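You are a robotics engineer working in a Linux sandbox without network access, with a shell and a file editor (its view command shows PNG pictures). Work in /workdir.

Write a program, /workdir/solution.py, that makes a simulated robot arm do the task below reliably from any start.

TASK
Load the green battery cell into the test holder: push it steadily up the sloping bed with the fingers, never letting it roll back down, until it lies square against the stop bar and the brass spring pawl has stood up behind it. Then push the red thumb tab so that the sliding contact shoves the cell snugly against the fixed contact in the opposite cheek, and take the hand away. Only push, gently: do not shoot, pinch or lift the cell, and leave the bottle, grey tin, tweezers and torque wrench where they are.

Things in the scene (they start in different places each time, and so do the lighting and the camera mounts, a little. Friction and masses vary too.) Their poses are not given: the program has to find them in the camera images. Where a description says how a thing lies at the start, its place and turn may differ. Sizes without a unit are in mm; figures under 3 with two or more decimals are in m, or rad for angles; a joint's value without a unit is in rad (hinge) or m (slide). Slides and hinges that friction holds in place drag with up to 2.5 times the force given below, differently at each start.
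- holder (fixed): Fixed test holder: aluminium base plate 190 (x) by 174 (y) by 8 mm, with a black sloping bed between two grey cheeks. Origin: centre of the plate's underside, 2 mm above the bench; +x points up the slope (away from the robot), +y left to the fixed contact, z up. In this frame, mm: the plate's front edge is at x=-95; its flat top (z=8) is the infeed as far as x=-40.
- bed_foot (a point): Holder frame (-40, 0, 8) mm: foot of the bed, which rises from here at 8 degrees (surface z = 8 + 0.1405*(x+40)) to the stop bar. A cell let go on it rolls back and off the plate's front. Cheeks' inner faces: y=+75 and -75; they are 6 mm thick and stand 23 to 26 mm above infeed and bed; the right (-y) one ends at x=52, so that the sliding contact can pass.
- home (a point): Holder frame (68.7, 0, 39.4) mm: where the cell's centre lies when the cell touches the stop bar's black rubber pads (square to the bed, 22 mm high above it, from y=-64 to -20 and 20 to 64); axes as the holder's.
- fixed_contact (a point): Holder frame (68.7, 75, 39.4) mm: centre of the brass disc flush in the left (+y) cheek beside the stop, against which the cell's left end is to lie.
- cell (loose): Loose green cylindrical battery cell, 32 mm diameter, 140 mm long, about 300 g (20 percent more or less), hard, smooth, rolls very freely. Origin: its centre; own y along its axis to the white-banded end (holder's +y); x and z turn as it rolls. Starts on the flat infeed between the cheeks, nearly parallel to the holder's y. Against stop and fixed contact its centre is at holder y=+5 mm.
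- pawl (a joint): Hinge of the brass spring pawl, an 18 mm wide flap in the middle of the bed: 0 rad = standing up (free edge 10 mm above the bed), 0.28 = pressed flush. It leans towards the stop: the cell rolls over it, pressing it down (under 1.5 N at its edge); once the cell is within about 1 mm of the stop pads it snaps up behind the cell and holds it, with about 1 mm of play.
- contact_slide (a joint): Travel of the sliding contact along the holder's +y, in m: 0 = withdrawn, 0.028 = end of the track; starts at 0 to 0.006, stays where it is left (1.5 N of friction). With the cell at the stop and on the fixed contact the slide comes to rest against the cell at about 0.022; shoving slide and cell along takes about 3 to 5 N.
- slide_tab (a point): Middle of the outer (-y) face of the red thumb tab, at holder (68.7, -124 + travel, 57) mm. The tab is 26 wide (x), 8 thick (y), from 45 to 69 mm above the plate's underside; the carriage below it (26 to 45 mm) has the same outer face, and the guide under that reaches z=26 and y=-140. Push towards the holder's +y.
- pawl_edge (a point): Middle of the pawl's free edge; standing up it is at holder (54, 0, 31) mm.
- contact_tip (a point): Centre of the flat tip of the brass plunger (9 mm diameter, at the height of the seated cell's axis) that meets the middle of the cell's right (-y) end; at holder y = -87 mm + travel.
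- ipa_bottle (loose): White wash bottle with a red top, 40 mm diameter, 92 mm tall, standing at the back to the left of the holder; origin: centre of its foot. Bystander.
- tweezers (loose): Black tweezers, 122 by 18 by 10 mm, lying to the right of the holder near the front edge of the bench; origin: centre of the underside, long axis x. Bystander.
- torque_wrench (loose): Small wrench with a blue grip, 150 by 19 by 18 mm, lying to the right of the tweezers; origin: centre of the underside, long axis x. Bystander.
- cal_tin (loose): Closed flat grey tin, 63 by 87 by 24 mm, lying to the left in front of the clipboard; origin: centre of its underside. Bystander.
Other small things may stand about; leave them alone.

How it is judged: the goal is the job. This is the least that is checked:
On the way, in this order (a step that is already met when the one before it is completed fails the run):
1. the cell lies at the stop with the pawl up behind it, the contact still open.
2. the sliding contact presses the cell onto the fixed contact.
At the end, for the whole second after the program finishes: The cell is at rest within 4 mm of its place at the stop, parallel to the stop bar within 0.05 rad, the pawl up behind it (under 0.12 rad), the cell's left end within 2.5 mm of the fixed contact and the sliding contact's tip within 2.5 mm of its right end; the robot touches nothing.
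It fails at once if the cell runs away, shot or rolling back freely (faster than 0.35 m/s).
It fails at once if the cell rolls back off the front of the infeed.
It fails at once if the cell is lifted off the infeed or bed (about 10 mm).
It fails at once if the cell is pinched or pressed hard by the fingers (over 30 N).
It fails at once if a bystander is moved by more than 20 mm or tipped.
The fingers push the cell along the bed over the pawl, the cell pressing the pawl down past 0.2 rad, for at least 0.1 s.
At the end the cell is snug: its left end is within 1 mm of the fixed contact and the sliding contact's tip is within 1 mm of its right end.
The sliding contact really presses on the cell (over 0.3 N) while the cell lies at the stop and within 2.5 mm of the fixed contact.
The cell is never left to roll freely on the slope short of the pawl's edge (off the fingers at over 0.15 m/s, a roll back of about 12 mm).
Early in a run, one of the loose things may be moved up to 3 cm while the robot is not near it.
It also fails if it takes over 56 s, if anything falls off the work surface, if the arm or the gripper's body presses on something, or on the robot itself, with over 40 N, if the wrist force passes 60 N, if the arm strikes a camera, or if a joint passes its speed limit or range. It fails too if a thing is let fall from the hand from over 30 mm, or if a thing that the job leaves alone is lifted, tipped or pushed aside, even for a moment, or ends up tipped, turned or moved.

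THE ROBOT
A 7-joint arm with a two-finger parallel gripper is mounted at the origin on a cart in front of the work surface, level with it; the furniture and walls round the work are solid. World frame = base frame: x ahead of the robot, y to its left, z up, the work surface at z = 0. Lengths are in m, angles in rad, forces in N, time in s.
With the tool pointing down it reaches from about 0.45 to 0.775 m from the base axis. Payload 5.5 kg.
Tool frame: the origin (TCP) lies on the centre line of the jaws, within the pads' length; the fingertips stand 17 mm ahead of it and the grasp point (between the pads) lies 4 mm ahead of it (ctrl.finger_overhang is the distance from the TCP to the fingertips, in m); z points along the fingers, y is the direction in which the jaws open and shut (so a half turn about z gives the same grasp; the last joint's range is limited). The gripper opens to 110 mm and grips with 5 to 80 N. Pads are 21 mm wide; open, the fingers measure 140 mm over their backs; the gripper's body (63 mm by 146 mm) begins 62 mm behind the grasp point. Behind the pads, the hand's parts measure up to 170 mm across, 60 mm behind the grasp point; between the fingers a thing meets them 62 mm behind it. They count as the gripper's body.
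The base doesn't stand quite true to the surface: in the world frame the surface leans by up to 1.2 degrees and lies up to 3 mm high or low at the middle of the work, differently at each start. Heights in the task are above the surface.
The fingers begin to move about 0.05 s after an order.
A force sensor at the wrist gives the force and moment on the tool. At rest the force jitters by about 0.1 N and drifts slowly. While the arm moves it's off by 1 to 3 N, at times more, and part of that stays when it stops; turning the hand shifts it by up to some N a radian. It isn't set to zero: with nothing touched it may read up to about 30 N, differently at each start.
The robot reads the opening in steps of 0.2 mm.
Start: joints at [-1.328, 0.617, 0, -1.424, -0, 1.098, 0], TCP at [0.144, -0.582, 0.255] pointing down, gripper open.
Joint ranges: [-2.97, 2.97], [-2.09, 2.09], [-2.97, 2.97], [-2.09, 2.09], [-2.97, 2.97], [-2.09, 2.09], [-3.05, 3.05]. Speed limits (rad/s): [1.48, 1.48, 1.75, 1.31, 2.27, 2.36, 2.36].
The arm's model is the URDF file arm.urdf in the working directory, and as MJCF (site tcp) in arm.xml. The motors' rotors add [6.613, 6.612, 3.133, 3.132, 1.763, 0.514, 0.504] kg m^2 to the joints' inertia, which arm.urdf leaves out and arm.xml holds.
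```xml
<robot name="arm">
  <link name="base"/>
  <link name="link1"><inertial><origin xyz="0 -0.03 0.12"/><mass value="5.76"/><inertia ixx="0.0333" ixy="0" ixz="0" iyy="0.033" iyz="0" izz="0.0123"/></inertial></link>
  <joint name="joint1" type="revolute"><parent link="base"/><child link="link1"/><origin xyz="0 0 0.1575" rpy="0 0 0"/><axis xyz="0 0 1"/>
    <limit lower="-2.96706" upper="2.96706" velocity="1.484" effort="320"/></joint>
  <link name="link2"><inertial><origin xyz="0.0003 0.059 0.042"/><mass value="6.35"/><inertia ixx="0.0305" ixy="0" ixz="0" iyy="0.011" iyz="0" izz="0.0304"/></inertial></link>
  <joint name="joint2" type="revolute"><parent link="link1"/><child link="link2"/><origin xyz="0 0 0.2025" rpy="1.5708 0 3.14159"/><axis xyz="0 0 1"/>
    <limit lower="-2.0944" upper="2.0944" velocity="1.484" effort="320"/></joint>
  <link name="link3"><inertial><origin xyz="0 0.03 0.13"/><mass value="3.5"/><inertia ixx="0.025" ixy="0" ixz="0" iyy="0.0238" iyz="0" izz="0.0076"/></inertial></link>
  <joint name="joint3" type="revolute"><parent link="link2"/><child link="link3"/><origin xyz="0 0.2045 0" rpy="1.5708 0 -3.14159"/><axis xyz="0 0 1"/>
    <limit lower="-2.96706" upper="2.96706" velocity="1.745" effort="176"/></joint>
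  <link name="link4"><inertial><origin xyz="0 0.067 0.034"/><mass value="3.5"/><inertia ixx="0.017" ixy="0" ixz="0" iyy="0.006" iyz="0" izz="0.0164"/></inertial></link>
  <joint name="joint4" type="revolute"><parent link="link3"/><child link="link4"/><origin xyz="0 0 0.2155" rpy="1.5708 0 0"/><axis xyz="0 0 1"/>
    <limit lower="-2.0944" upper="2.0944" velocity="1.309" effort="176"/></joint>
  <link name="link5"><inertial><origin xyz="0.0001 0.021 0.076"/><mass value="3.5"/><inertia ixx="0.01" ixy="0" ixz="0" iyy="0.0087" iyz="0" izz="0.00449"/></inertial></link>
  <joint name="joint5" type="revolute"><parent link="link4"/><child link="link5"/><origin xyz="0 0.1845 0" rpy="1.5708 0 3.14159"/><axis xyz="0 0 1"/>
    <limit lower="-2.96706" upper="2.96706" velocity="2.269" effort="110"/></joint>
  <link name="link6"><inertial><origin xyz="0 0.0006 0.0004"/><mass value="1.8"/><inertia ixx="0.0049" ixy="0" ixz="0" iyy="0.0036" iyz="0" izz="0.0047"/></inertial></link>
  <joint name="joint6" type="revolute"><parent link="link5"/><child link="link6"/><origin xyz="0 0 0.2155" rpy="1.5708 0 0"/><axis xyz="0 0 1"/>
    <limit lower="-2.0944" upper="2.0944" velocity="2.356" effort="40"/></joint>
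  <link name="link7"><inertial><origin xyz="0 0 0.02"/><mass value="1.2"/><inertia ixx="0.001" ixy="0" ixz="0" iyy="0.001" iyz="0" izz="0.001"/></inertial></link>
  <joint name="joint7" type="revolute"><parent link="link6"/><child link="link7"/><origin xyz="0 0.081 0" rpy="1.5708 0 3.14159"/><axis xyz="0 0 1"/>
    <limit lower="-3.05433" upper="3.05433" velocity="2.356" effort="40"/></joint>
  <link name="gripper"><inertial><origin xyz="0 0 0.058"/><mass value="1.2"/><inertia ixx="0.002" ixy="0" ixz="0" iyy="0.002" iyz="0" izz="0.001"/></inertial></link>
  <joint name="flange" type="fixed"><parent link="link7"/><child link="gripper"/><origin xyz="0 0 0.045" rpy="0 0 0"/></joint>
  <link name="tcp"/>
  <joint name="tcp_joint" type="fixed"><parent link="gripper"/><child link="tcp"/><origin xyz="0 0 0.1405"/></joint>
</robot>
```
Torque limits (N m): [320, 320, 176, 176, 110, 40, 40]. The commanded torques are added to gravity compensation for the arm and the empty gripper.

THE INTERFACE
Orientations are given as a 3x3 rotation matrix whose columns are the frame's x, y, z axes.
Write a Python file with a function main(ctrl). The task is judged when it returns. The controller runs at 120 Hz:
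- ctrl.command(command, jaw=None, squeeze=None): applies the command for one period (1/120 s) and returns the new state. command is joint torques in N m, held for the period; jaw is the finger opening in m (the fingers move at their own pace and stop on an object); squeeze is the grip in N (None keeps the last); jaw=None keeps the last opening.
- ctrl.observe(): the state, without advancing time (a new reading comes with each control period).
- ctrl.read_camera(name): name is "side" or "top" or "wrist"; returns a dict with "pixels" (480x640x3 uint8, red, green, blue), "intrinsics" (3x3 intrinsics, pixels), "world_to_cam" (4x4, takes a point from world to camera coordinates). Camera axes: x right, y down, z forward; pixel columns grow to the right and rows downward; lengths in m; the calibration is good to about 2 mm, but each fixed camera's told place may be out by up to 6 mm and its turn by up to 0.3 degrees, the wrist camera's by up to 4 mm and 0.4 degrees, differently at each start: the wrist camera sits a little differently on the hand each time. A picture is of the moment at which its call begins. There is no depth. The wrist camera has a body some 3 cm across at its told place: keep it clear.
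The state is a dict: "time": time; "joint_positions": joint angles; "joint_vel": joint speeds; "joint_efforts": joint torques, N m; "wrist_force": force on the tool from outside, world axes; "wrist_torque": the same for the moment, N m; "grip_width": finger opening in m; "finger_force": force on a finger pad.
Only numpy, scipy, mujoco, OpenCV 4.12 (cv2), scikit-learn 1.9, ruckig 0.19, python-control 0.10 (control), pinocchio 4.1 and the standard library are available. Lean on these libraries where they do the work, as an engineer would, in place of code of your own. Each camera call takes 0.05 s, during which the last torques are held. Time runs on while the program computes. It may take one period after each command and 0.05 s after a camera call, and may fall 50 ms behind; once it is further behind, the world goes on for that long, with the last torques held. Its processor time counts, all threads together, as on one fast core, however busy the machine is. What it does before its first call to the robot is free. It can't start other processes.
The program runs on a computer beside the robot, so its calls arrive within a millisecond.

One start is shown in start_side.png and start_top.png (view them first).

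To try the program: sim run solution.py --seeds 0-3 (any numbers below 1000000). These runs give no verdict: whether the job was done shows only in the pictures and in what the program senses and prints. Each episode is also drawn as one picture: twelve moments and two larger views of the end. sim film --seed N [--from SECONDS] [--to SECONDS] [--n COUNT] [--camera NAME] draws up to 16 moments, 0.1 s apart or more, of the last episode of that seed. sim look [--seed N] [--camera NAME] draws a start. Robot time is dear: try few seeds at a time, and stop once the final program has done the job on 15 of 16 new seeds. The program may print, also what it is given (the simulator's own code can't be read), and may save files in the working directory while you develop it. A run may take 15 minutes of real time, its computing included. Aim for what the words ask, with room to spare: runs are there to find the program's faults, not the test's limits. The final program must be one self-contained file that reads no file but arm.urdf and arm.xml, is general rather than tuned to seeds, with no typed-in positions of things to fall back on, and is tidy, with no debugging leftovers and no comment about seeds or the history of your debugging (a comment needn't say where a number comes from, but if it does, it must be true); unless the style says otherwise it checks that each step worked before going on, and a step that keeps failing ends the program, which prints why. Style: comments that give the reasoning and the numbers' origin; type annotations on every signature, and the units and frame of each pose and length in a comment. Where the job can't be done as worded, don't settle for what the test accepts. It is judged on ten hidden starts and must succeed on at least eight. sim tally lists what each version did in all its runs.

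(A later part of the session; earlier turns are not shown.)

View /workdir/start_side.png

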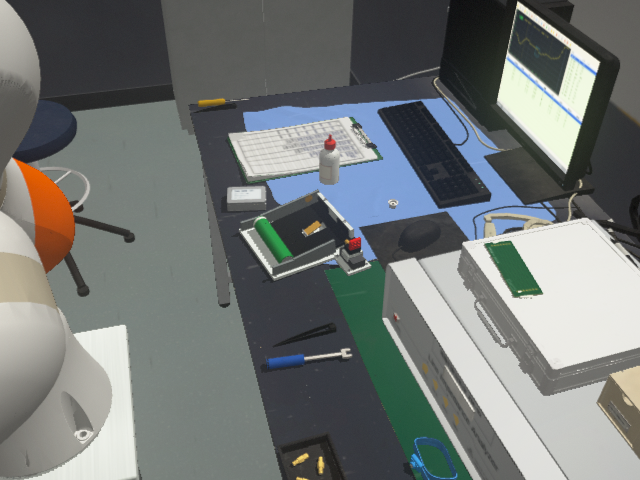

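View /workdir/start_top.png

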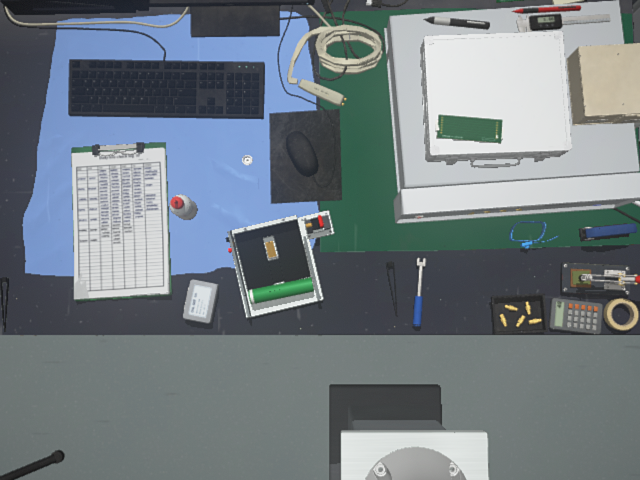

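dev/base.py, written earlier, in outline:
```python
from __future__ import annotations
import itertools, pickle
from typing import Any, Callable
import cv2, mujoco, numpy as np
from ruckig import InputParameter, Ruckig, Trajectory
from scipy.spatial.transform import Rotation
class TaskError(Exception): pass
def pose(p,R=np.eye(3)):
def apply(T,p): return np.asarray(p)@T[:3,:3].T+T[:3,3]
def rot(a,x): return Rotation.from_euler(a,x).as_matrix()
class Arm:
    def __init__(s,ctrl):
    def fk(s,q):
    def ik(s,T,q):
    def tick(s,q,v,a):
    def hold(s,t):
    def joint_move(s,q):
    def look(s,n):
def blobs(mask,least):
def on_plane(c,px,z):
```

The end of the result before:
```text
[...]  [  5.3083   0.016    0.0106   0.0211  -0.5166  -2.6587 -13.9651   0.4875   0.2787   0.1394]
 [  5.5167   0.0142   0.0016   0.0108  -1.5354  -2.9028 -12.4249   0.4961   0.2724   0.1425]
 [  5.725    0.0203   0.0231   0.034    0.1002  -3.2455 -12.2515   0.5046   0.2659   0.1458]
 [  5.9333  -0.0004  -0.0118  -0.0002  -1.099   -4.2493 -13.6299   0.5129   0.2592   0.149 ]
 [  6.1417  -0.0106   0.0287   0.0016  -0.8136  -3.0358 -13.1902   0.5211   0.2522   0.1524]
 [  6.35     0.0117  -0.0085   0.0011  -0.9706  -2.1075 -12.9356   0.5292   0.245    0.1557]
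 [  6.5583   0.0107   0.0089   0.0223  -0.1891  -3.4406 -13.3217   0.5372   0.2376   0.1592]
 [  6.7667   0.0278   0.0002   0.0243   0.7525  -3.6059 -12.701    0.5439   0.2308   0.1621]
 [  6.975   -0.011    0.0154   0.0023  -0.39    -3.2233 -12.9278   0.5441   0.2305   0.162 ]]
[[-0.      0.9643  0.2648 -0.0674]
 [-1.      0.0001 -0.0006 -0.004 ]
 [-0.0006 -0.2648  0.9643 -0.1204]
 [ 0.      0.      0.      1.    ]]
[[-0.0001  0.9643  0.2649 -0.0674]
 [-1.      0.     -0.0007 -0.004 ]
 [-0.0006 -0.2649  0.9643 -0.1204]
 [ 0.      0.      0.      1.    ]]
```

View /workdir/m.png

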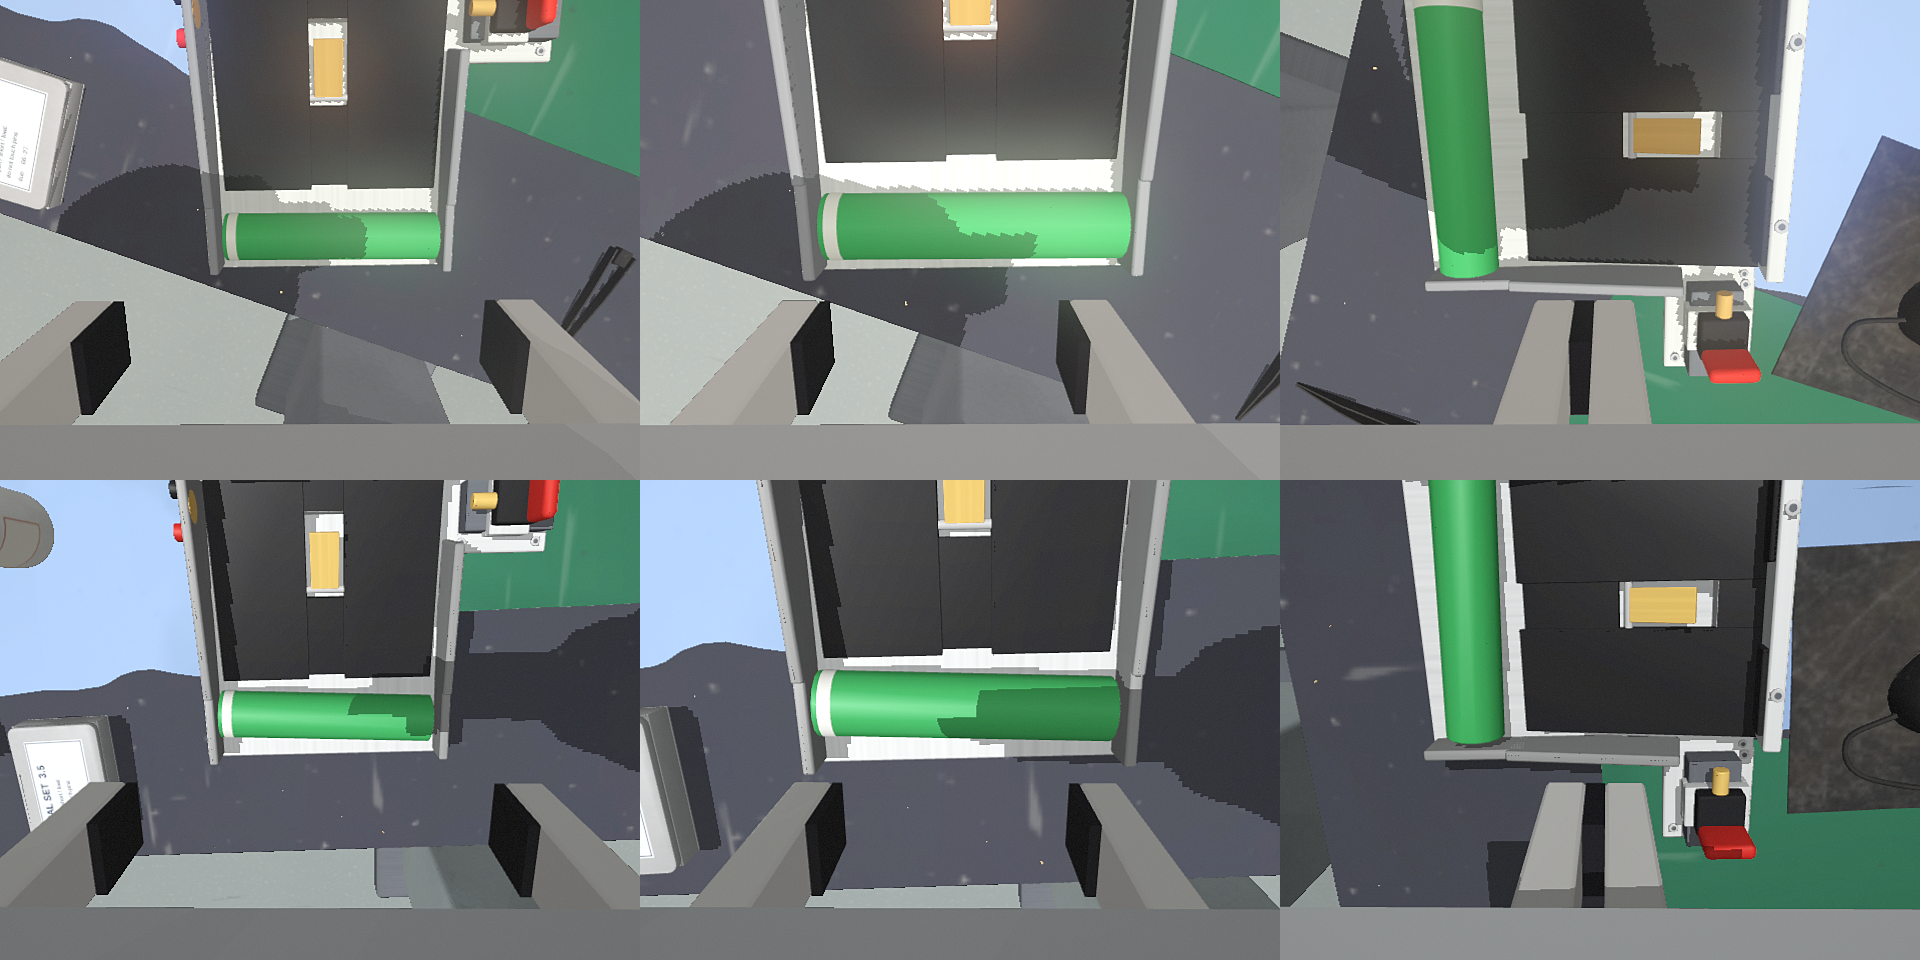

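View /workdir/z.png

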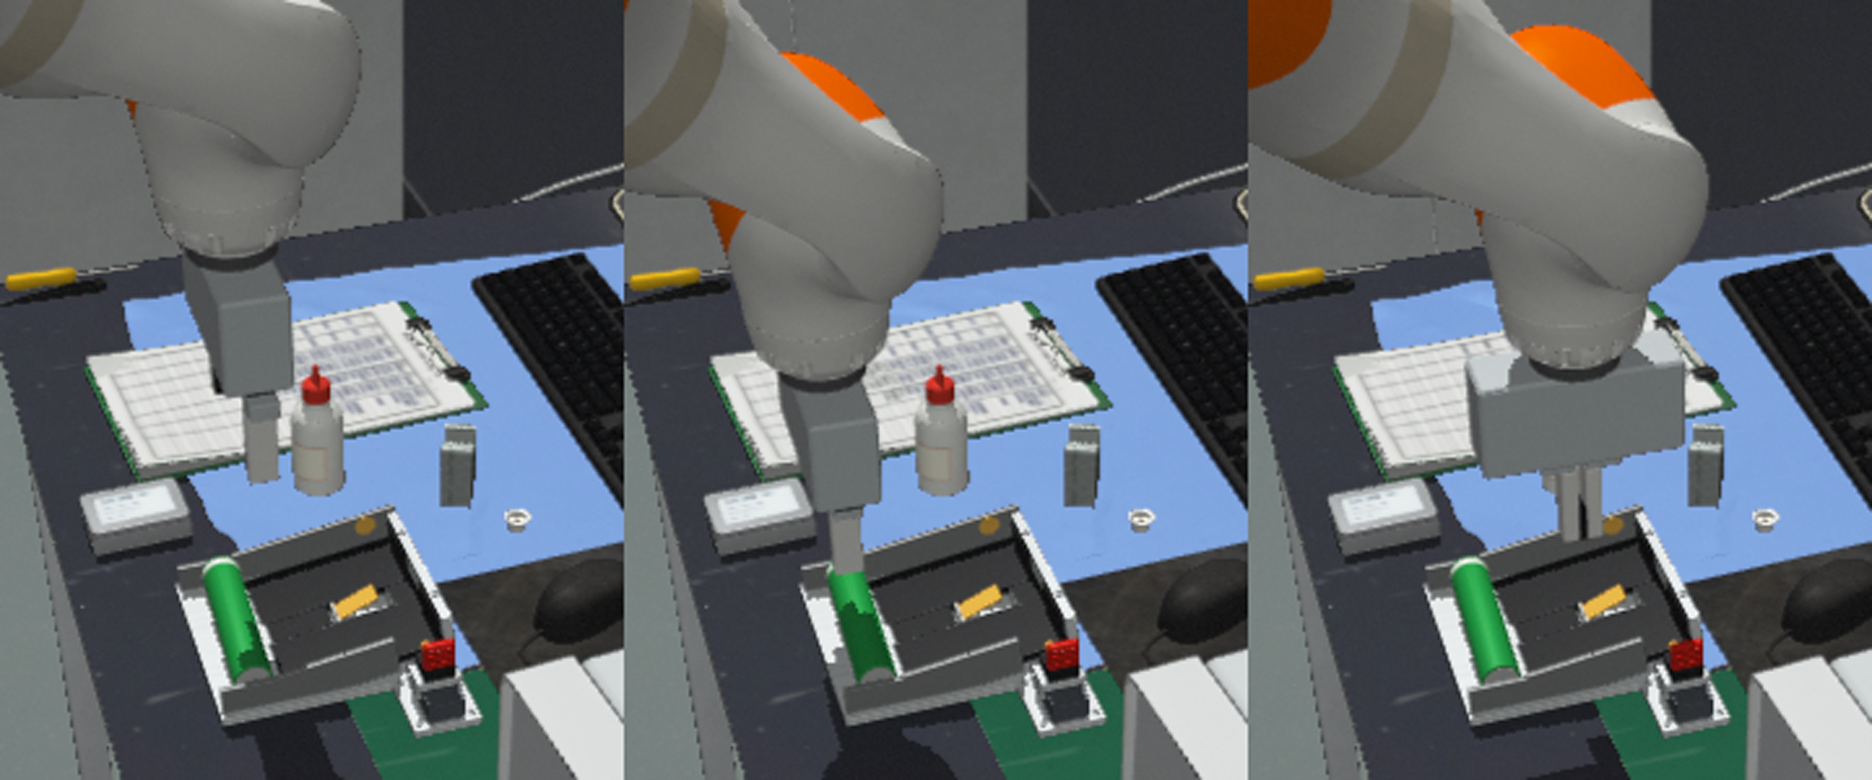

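```bash
cd /workdir; cat > dev/fit.py <<'E'
from base import *
from scipy.optimize import least_squares
from scipy.ndimage import map_coordinates, gaussian_filter1d
np.set_printoptions(precision=2,suppress=True,linewidth=200)
def bed(x): return .008+.1405*np.maximum(x+.04,0)
def project(c,T,p):
    u=apply(T,p)@c['intrinsics'].T;return u[:,:2]/u[:,2:]
def nudge(x): return pose(x[:3],cv2.Rodrigues(x[3:6])[0])
E=[((-.04,.02,.008),(-.04,.068,.008),(-1,0,0),0),((-.04,-.02,.008),(-.04,-.068,.008),(-1,0,0),0),
 ((-.095,-.07,.008),(-.095,.07,.008),(1,0,0),0),
 ((-.035,.075,bed(-.035)),(.05,.075,bed(.05)),(0,1,0),0),((-.035,-.075,bed(-.035)),(.045,-.075,bed(.045)),(0,-1,0),0),
 ((.026,.009,.0187),(.05,.009,.0293),(0,-1,0),1),((.026,-.009,.0187),(.05,-.009,.0293),(0,1,0),1),((.054,-.006,.031),(.054,.006,.031),(-1,0,0),1)]
PAWL=np.array([[.037,0,.0236]])
def fit(H,V):
    x=np.zeros(12);sig=np.array([.01,.01,.004,.015,.015,.04,.003,.003,.003,.005,.005,.005])
    T=lambda x,c: nudge(x[6:])@c['world_to_cam']@H@nudge(x[:6])
    pw=[];ch=[]
    for c in V:
        h=cv2.cvtColor(c['pixels'],cv2.COLOR_RGB2HSV);g=project(c,T(x,c),PAWL)[0]
        pw.append(min((b.mean(0) for b in blobs(cv2.inRange(h,(12,70,90),(32,255,255)),500)),key=lambda m:np.linalg.norm(m-g)))
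        f=c['pixels'].astype(np.float32);ch.append([f.mean(2),f[...,0]-f[...,2]])
    x=least_squares(lambda x:np.r_[np.concatenate([(project(c,T(x,c),PAWL)[0]-p)/3 for c,p in zip(V,pw)]),x/sig],x).x
    for reach in(.005,.003,.002):
        M=[]
        for c,im in zip(V,ch):
            P=[];U=[];N=[];I=[]
            for k,(a,b,n,cn) in enumerate(E):
                p=np.linspace(a,b,10);s=np.linspace(-reach,reach,41)
                u=project(c,T(x,c),(p[:,None]+s[:,None]*n).reshape(-1,3)).reshape(10,41,2)
                g=gaussian_filter1d(map_coordinates(im[cn],[u[...,1],u[...,0]],order=1,cval=np.nan),.0004/(s[1]-s[0]),axis=1,order=1)/(s[1]-s[0])/1e3
                j=np.nan_to_num(g).argmax(1);ok=(g[np.arange(10),j]>10)&(j>0)&(j<40)&np.isfinite(g).all(1)
                d=u[-1,20]-u[0,20];d=np.array([-d[1],d[0]])/np.linalg.norm(d);d*=np.sign(d@(u[5,-1]-u[5,0]))
                P+=[p[ok]];U+=[u[np.arange(10),j][ok]];N+=[np.tile(d,(ok.sum(),1))];I+=[k]*ok.sum()
            M.append((np.vstack(P),np.vstack(U),np.vstack(N),np.array(I)))
        def res(x): return [((project(c,T(x,c),P)-U)*N).sum(1) for c,(P,U,N,I) in zip(V,M)]
        def f(x):
            r=np.concatenate(res(x));return np.r_[np.sign(r)*np.sqrt(np.log1p(r*r)),x/sig]
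        x=least_squares(f,x,x_scale=sig).x
    print(x*1e3)
    for r,m in zip(res(x),M): print(' '.join('%5.1f(%2d)'%(np.median(r[m[3]==k]) if (m[3]==k).any() else 0,(m[3]==k).sum()) for k in range(len(E))))
    out=[]
    for c,m in zip(V,M):
        im=cv2.resize(c['pixels'],None,fx=2,fy=2)
        for a,b,n,cn in E:
            u=(project(c,T(x,c),np.array([a,b]))*2+.5).round().astype(int);cv2.line(im,tuple(map(int,u[0])),tuple(map(int,u[1])),(255,0,255),1)
        for u in m[1]: cv2.circle(im,tuple(map(int,u*2+1)),2,(0,0,255),-1)
        out.append(im[:860,280:1000])
    return out,[T(x,c) for c in V]
if __name__=='__main__':
  r=[]
  for f in('4951','5460'):
    H,V,L=pickle.load(open(f'dev/p1_{f}.pkl','rb'));o,T=fit(H,[V[2],V[6]]);r+=o
  cv2.imwrite('m.png',np.vstack([np.hstack(r[:2]),np.hstack(r[2:])])[...,::-1])
E
python3 dev/fit.py
```

View /workdir/m.png

```text
[-0.07 -7.45 -0.53 54.5  35.76  3.15 -0.75  1.5   0.71 -0.65 -5.45 -1.53]
 -0.3(10)  -0.0(10)  -0.1(10)   2.1( 1)   1.1(10)  -0.2(10)   0.4(10)   0.3(10)
 -0.6( 9)   0.0(10)  -0.2( 9)   0.0( 0)   0.5(10)   0.1(10)   0.5(10)   0.4(10)
[-5.98 -1.07 -1.92 52.57 24.88 10.62  2.38  2.49  1.81 -0.28 -1.55 -0.68]
 -0.3(10)  -0.0(10)  -0.1(10)   0.0( 0)   1.0(10)   0.0(10)   0.3(10)   0.2(10)
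 -0.5( 8)  -0.0(10)   0.0( 9)   0.0( 0)   0.7(10)   0.1(10)   0.6(10)   0.3(10)
```

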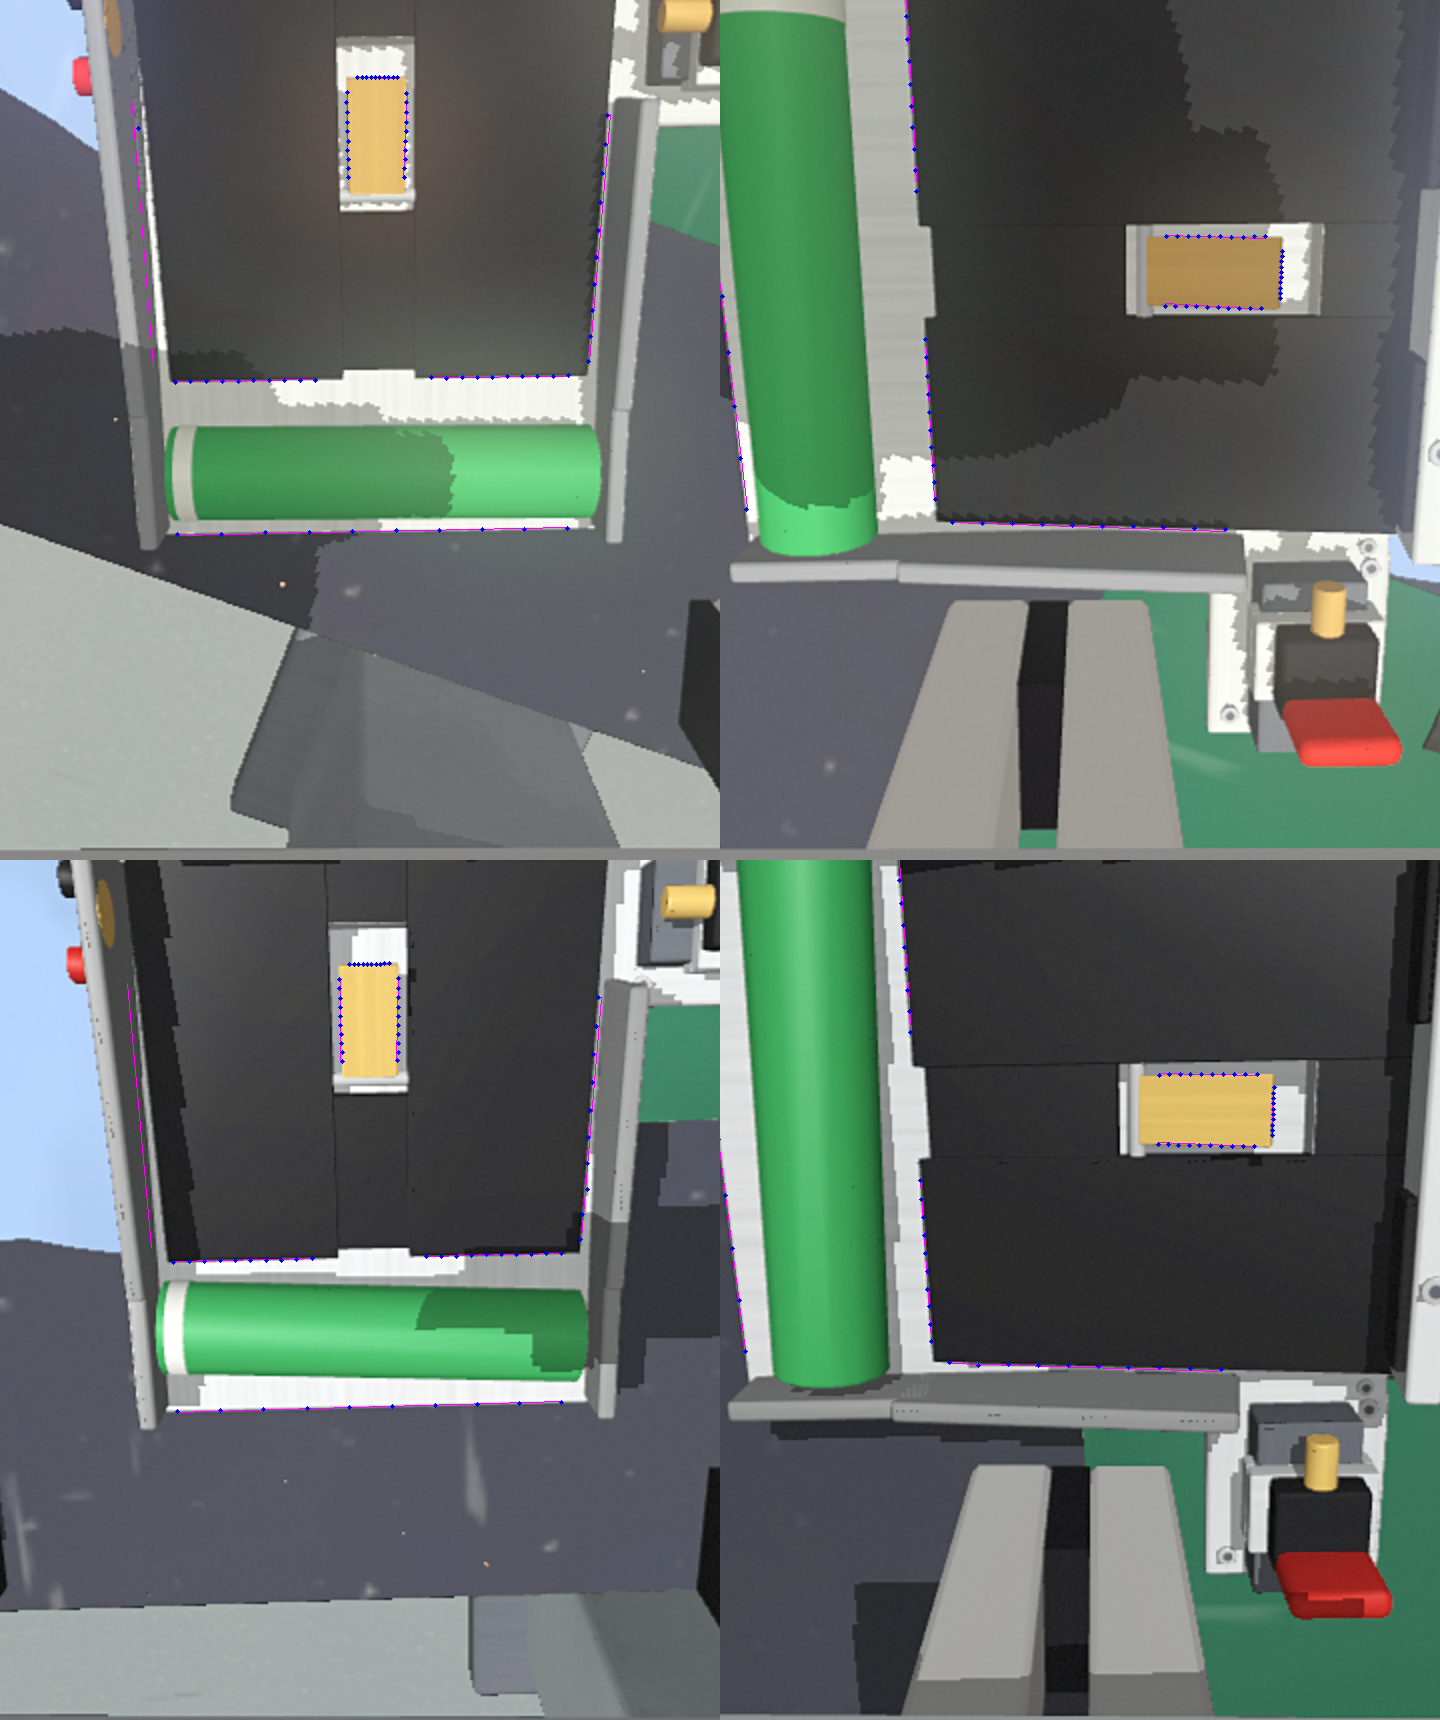

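```bash
cd /workdir; cat dev/base.py > dev/p2.py; cat >> dev/p2.py <<'E'
def main(ctrl):
    np.set_printoptions(precision=4,suppress=True)
    a=Arm(ctrl);a.hold(.1);V=[a.look('top'),a.look('side')];H=coarse(V[0])
    for k,(p,yaw,tilt) in enumerate([((0,-.05,.23),np.pi/2,0),((.05,0,.16),0,.45),((-.01,0,.19),0,0.)]):
        q=a.q.copy()
        if k==0:q[0]=.4
        q=a.ik(H@pose(p,rot('z',yaw)@rot('y',tilt)@DOWN),q);print(q);a.joint_move(q);a.hold(.2);V+=[a.look('wrist')];print(a.state['time'])
    pickle.dump((H,V,np.array(a.log)),open('dev/p2_%d.pkl'%(H[0,3]*1e4),'wb'))
E
sim run dev/p2.py --seeds 3-5; python3 -c "
import cv2,pickle,glob,numpy as np
cv2.imwrite('m.png',np.vstack([np.hstack([c['pixels'] for c in pickle.load(open(f,'rb'))[1][2:]]) for f in sorted(glob.glob('dev/p2_*.pkl'))])[...,::-1])"
```

View /workdir/m.png

```text
seed 3: ran (8.37 s)
  peaks (forces smoothed over 0.04 s; joint_speed as a share of its limit): {'wrist_N': 2.87, 'joint_speed': 0.6}
  printed:
    0.006467639523597707 [0.5143 0.2466 0.002 ] (array([-0.0747, -0.0057]), np.float64(0.19946435797336215))
    [ 0.3604  0.5626  0.     -1.5809 -0.      0.9981 -1.4098]
    3.0333
    [ 0.3915  1.0623  0.     -0.927   0.0831  1.5951  0.1753]
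    5.3333
    [ 0.4514  0.6184  0.     -1.6076 -0.      0.9156  0.252 ]
    7.0667
seed 4: ran (8.29 s)
  peaks (forces smoothed over 0.04 s; joint_speed as a share of its limit): {'wrist_N': 2.88, 'joint_speed': 0.6}
  printed:
    0.0035559443183328615 [0.4958 0.2912 0.002 ] (array([-0.0628, -0.0066]), np.float64(-0.035430482151598275))
    [ 0.4543  0.5419  0.     -1.6152 -0.      0.9845 -1.0811]
    3.1417
    [ 0.4072  1.0311  0.     -0.9893  0.1875  1.5334  0.3963]
    5.3667
    [ 0.5406  0.6297  0.     -1.5876 -0.      0.9243  0.576 ]
    6.9917
seed 5: ran (8.38 s)
  peaks (forces smoothed over 0.04 s; joint_speed as a share of its limit): {'wrist_N': 2.92, 'joint_speed': 0.6}
  printed:
    0.006415071262585565 [0.5495 0.2469 0.002 ] (array([-0.0751, -0.0073]), np.float64(0.05872924833515114))
    [ 0.3425  0.6158  0.     -1.4911 -0.      1.0346 -1.287 ]
    3.0167
    [ 0.3446  1.1434  0.     -0.764   0.1235  1.6674  0.2707]
    5.2917
    [ 0.4283  0.6807  0.     -1.4962 -0.      0.9646  0.3696]
    7.0833
seed 3 drawn, picture: /workdir/pics/film_6_3.png
seed 4 drawn, picture: /workdir/pics/film_6_4.png
seed 5 drawn, picture: /workdir/pics/film_6_5.png
3 run
```

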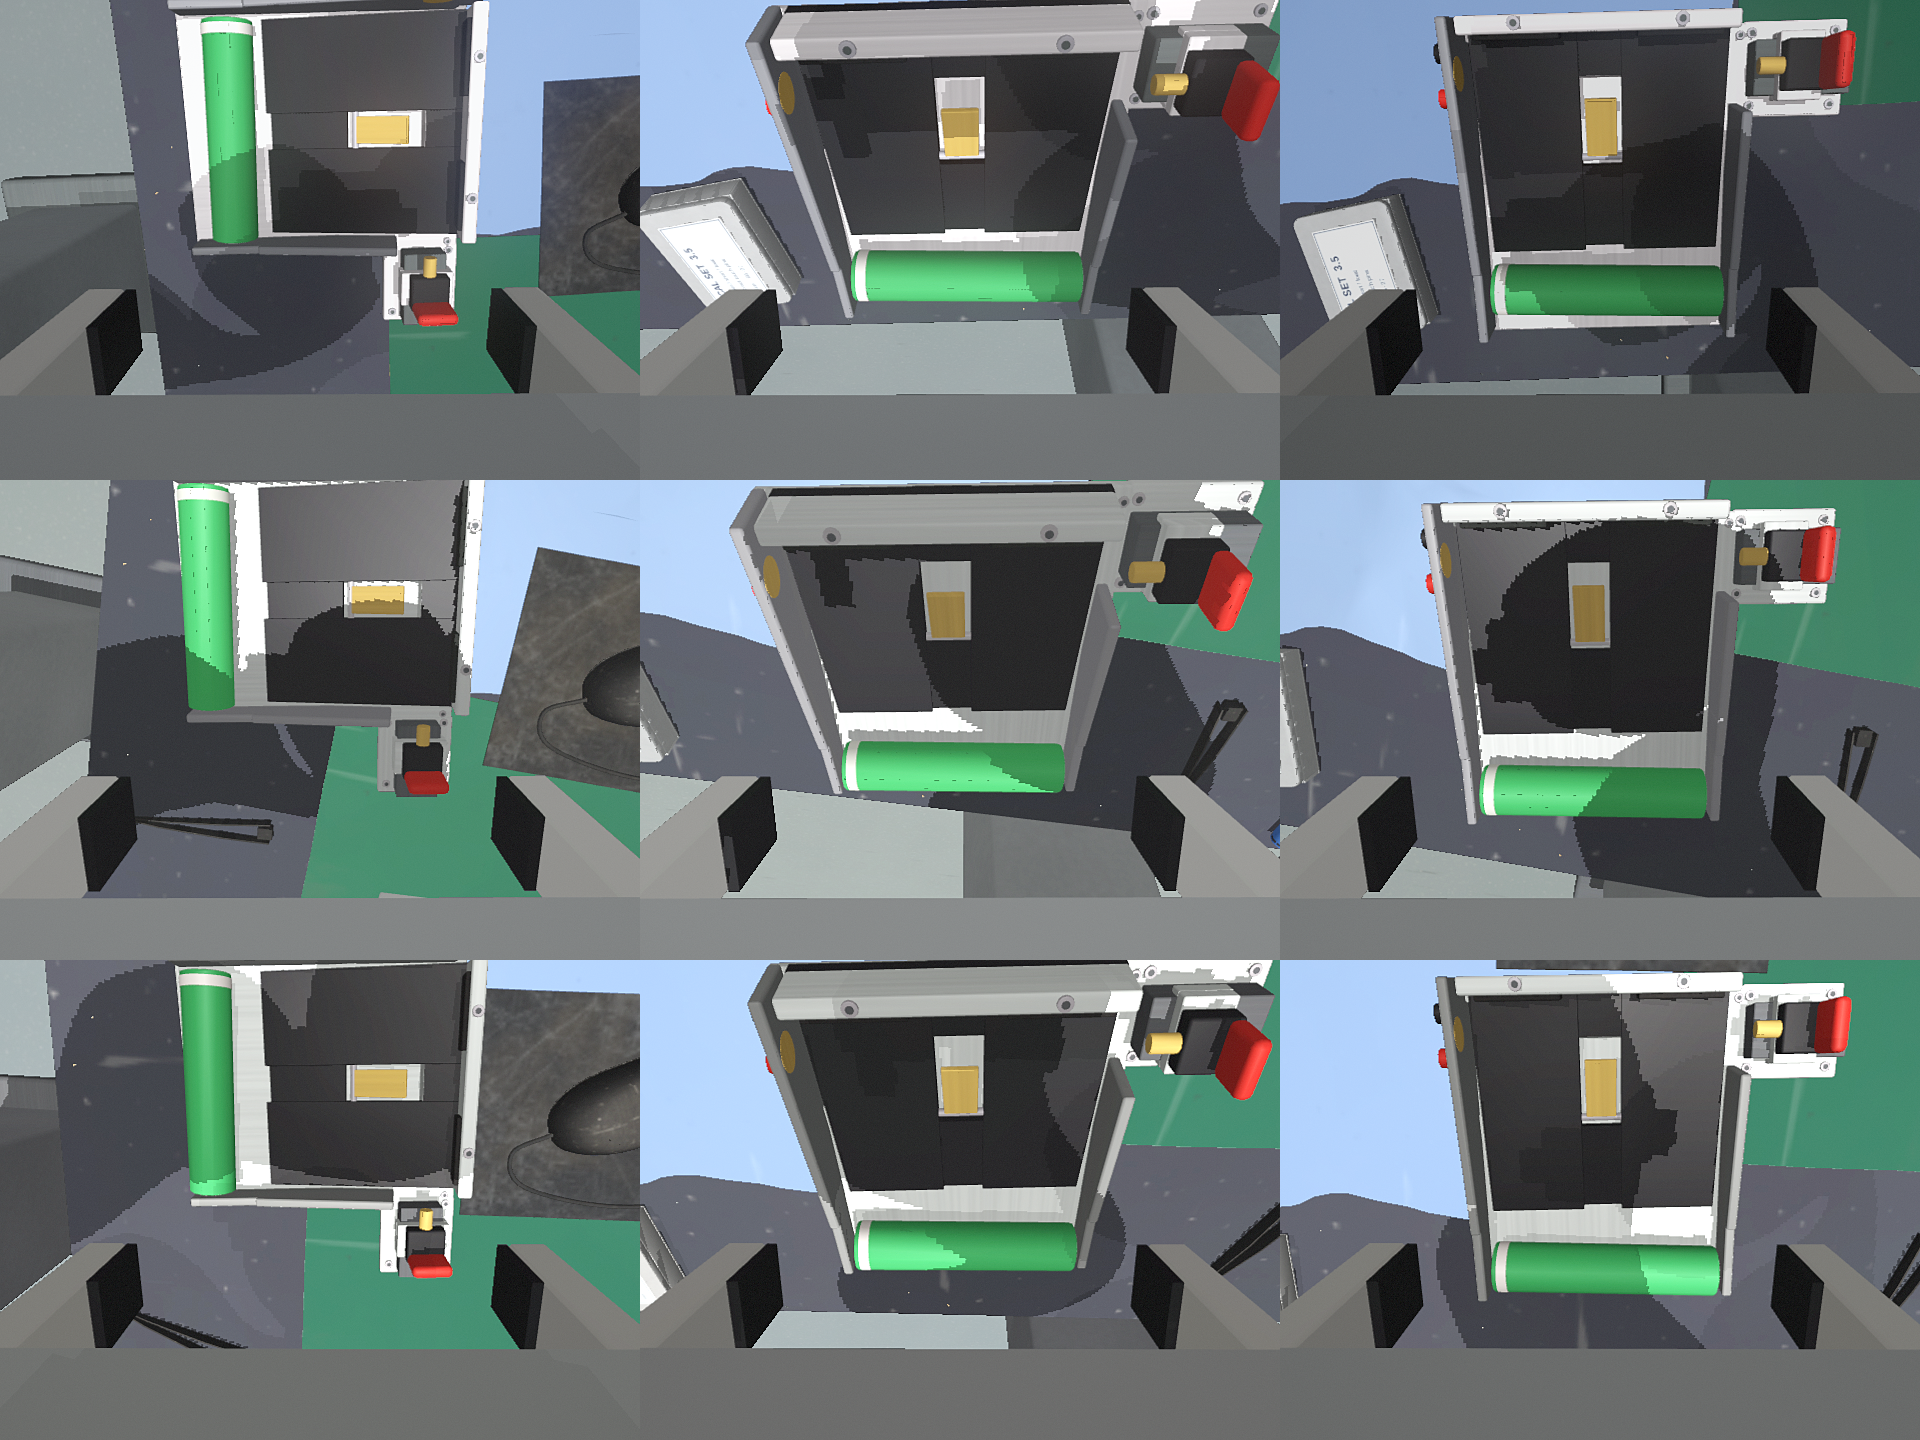

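```bash
cd /workdir; cat > dev/fit2.py <<'E'
import fit,glob
from fit import *
def edges(g):
    W,S,X1,pz,px,pw=g
    B=lambda x,y:(x,y,bed(x))
    P=lambda x,y:(x,y,.031+pz-.445*(.054-x))
    E=[]
    for s in(1,-1):
        E+=[(B(-.04,s*.02),B(-.04,s*.068),(-1,0,0),0),(B(-.035,s*W),B(.05,s*W),(0,s,0),0),(B(.02,s*S),B(.062,s*S),(0,-s,0),0),(P(.026,s*pw),P(.05,s*pw),(0,-s,0),1)]
    return E+[(P(.054+px,-.006),P(.054+px,.006),(-1,0,0),1),(B(X1,-.009),B(X1,.009),(-1,0,-.14),0)]
D=[pickle.load(open(f,'rb')) for f in sorted(glob.glob('dev/p2_*.pkl'))]
g=np.array([.0725,.012,.066,0,0,.009])
for it in range(3):
    fit.E[:]=edges(g);R=[fit.fit(H,V[2:]) for H,V,L in D]
    def f(z):
        E=edges(z[:6]);r=[]
        for i,((H,V,L),(o,T,M,x)) in enumerate(zip(D,R)):
            x=z[6+12*i:18+12*i]
            for c,(P,U,N,I) in zip(V[2:],M):
                T=nudge(x[6:])@c['world_to_cam']@H@nudge(x[:6]);A=project(c,T,np.array([e[0] for e in E]))[I];B=project(c,T,np.array([e[1] for e in E]))[I]
                d=B-A;e=(d[:,0]*(U-A)[:,1]-d[:,1]*(U-A)[:,0])/np.linalg.norm(d,axis=1);r+=[np.sign(e)*np.sqrt(np.log1p(e*e))]
            r+=[x/np.array([.01,.01,.004,.015,.015,.04,.003,.003,.003,.005,.005,.005])]
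        return np.concatenate(r)
    z=least_squares(f,np.r_[g,np.concatenate([r[3] for r in R])],x_scale=.001).x;g=z[:6];print('G',g*1e3)
cv2.imwrite('m.png',np.vstack([np.hstack(r[0]) for r in R[:2]])[...,::-1])
E
sed -i 's/return out,\[T(x,c) for c in V\]/return out,[T(x,c) for c in V],M,x/' dev/fit.py; python3 dev/fit2.py
```

View /workdir/m.png

```text
Traceback (most recent call last):
  File "/workdir/dev/fit2.py", line 14, in <module>
    fit.E[:]=edges(g);R=[fit.fit(H,V[2:]) for H,V,L in D]
    ^^^^^
AttributeError: 'function' object has no attribute 'E'
```

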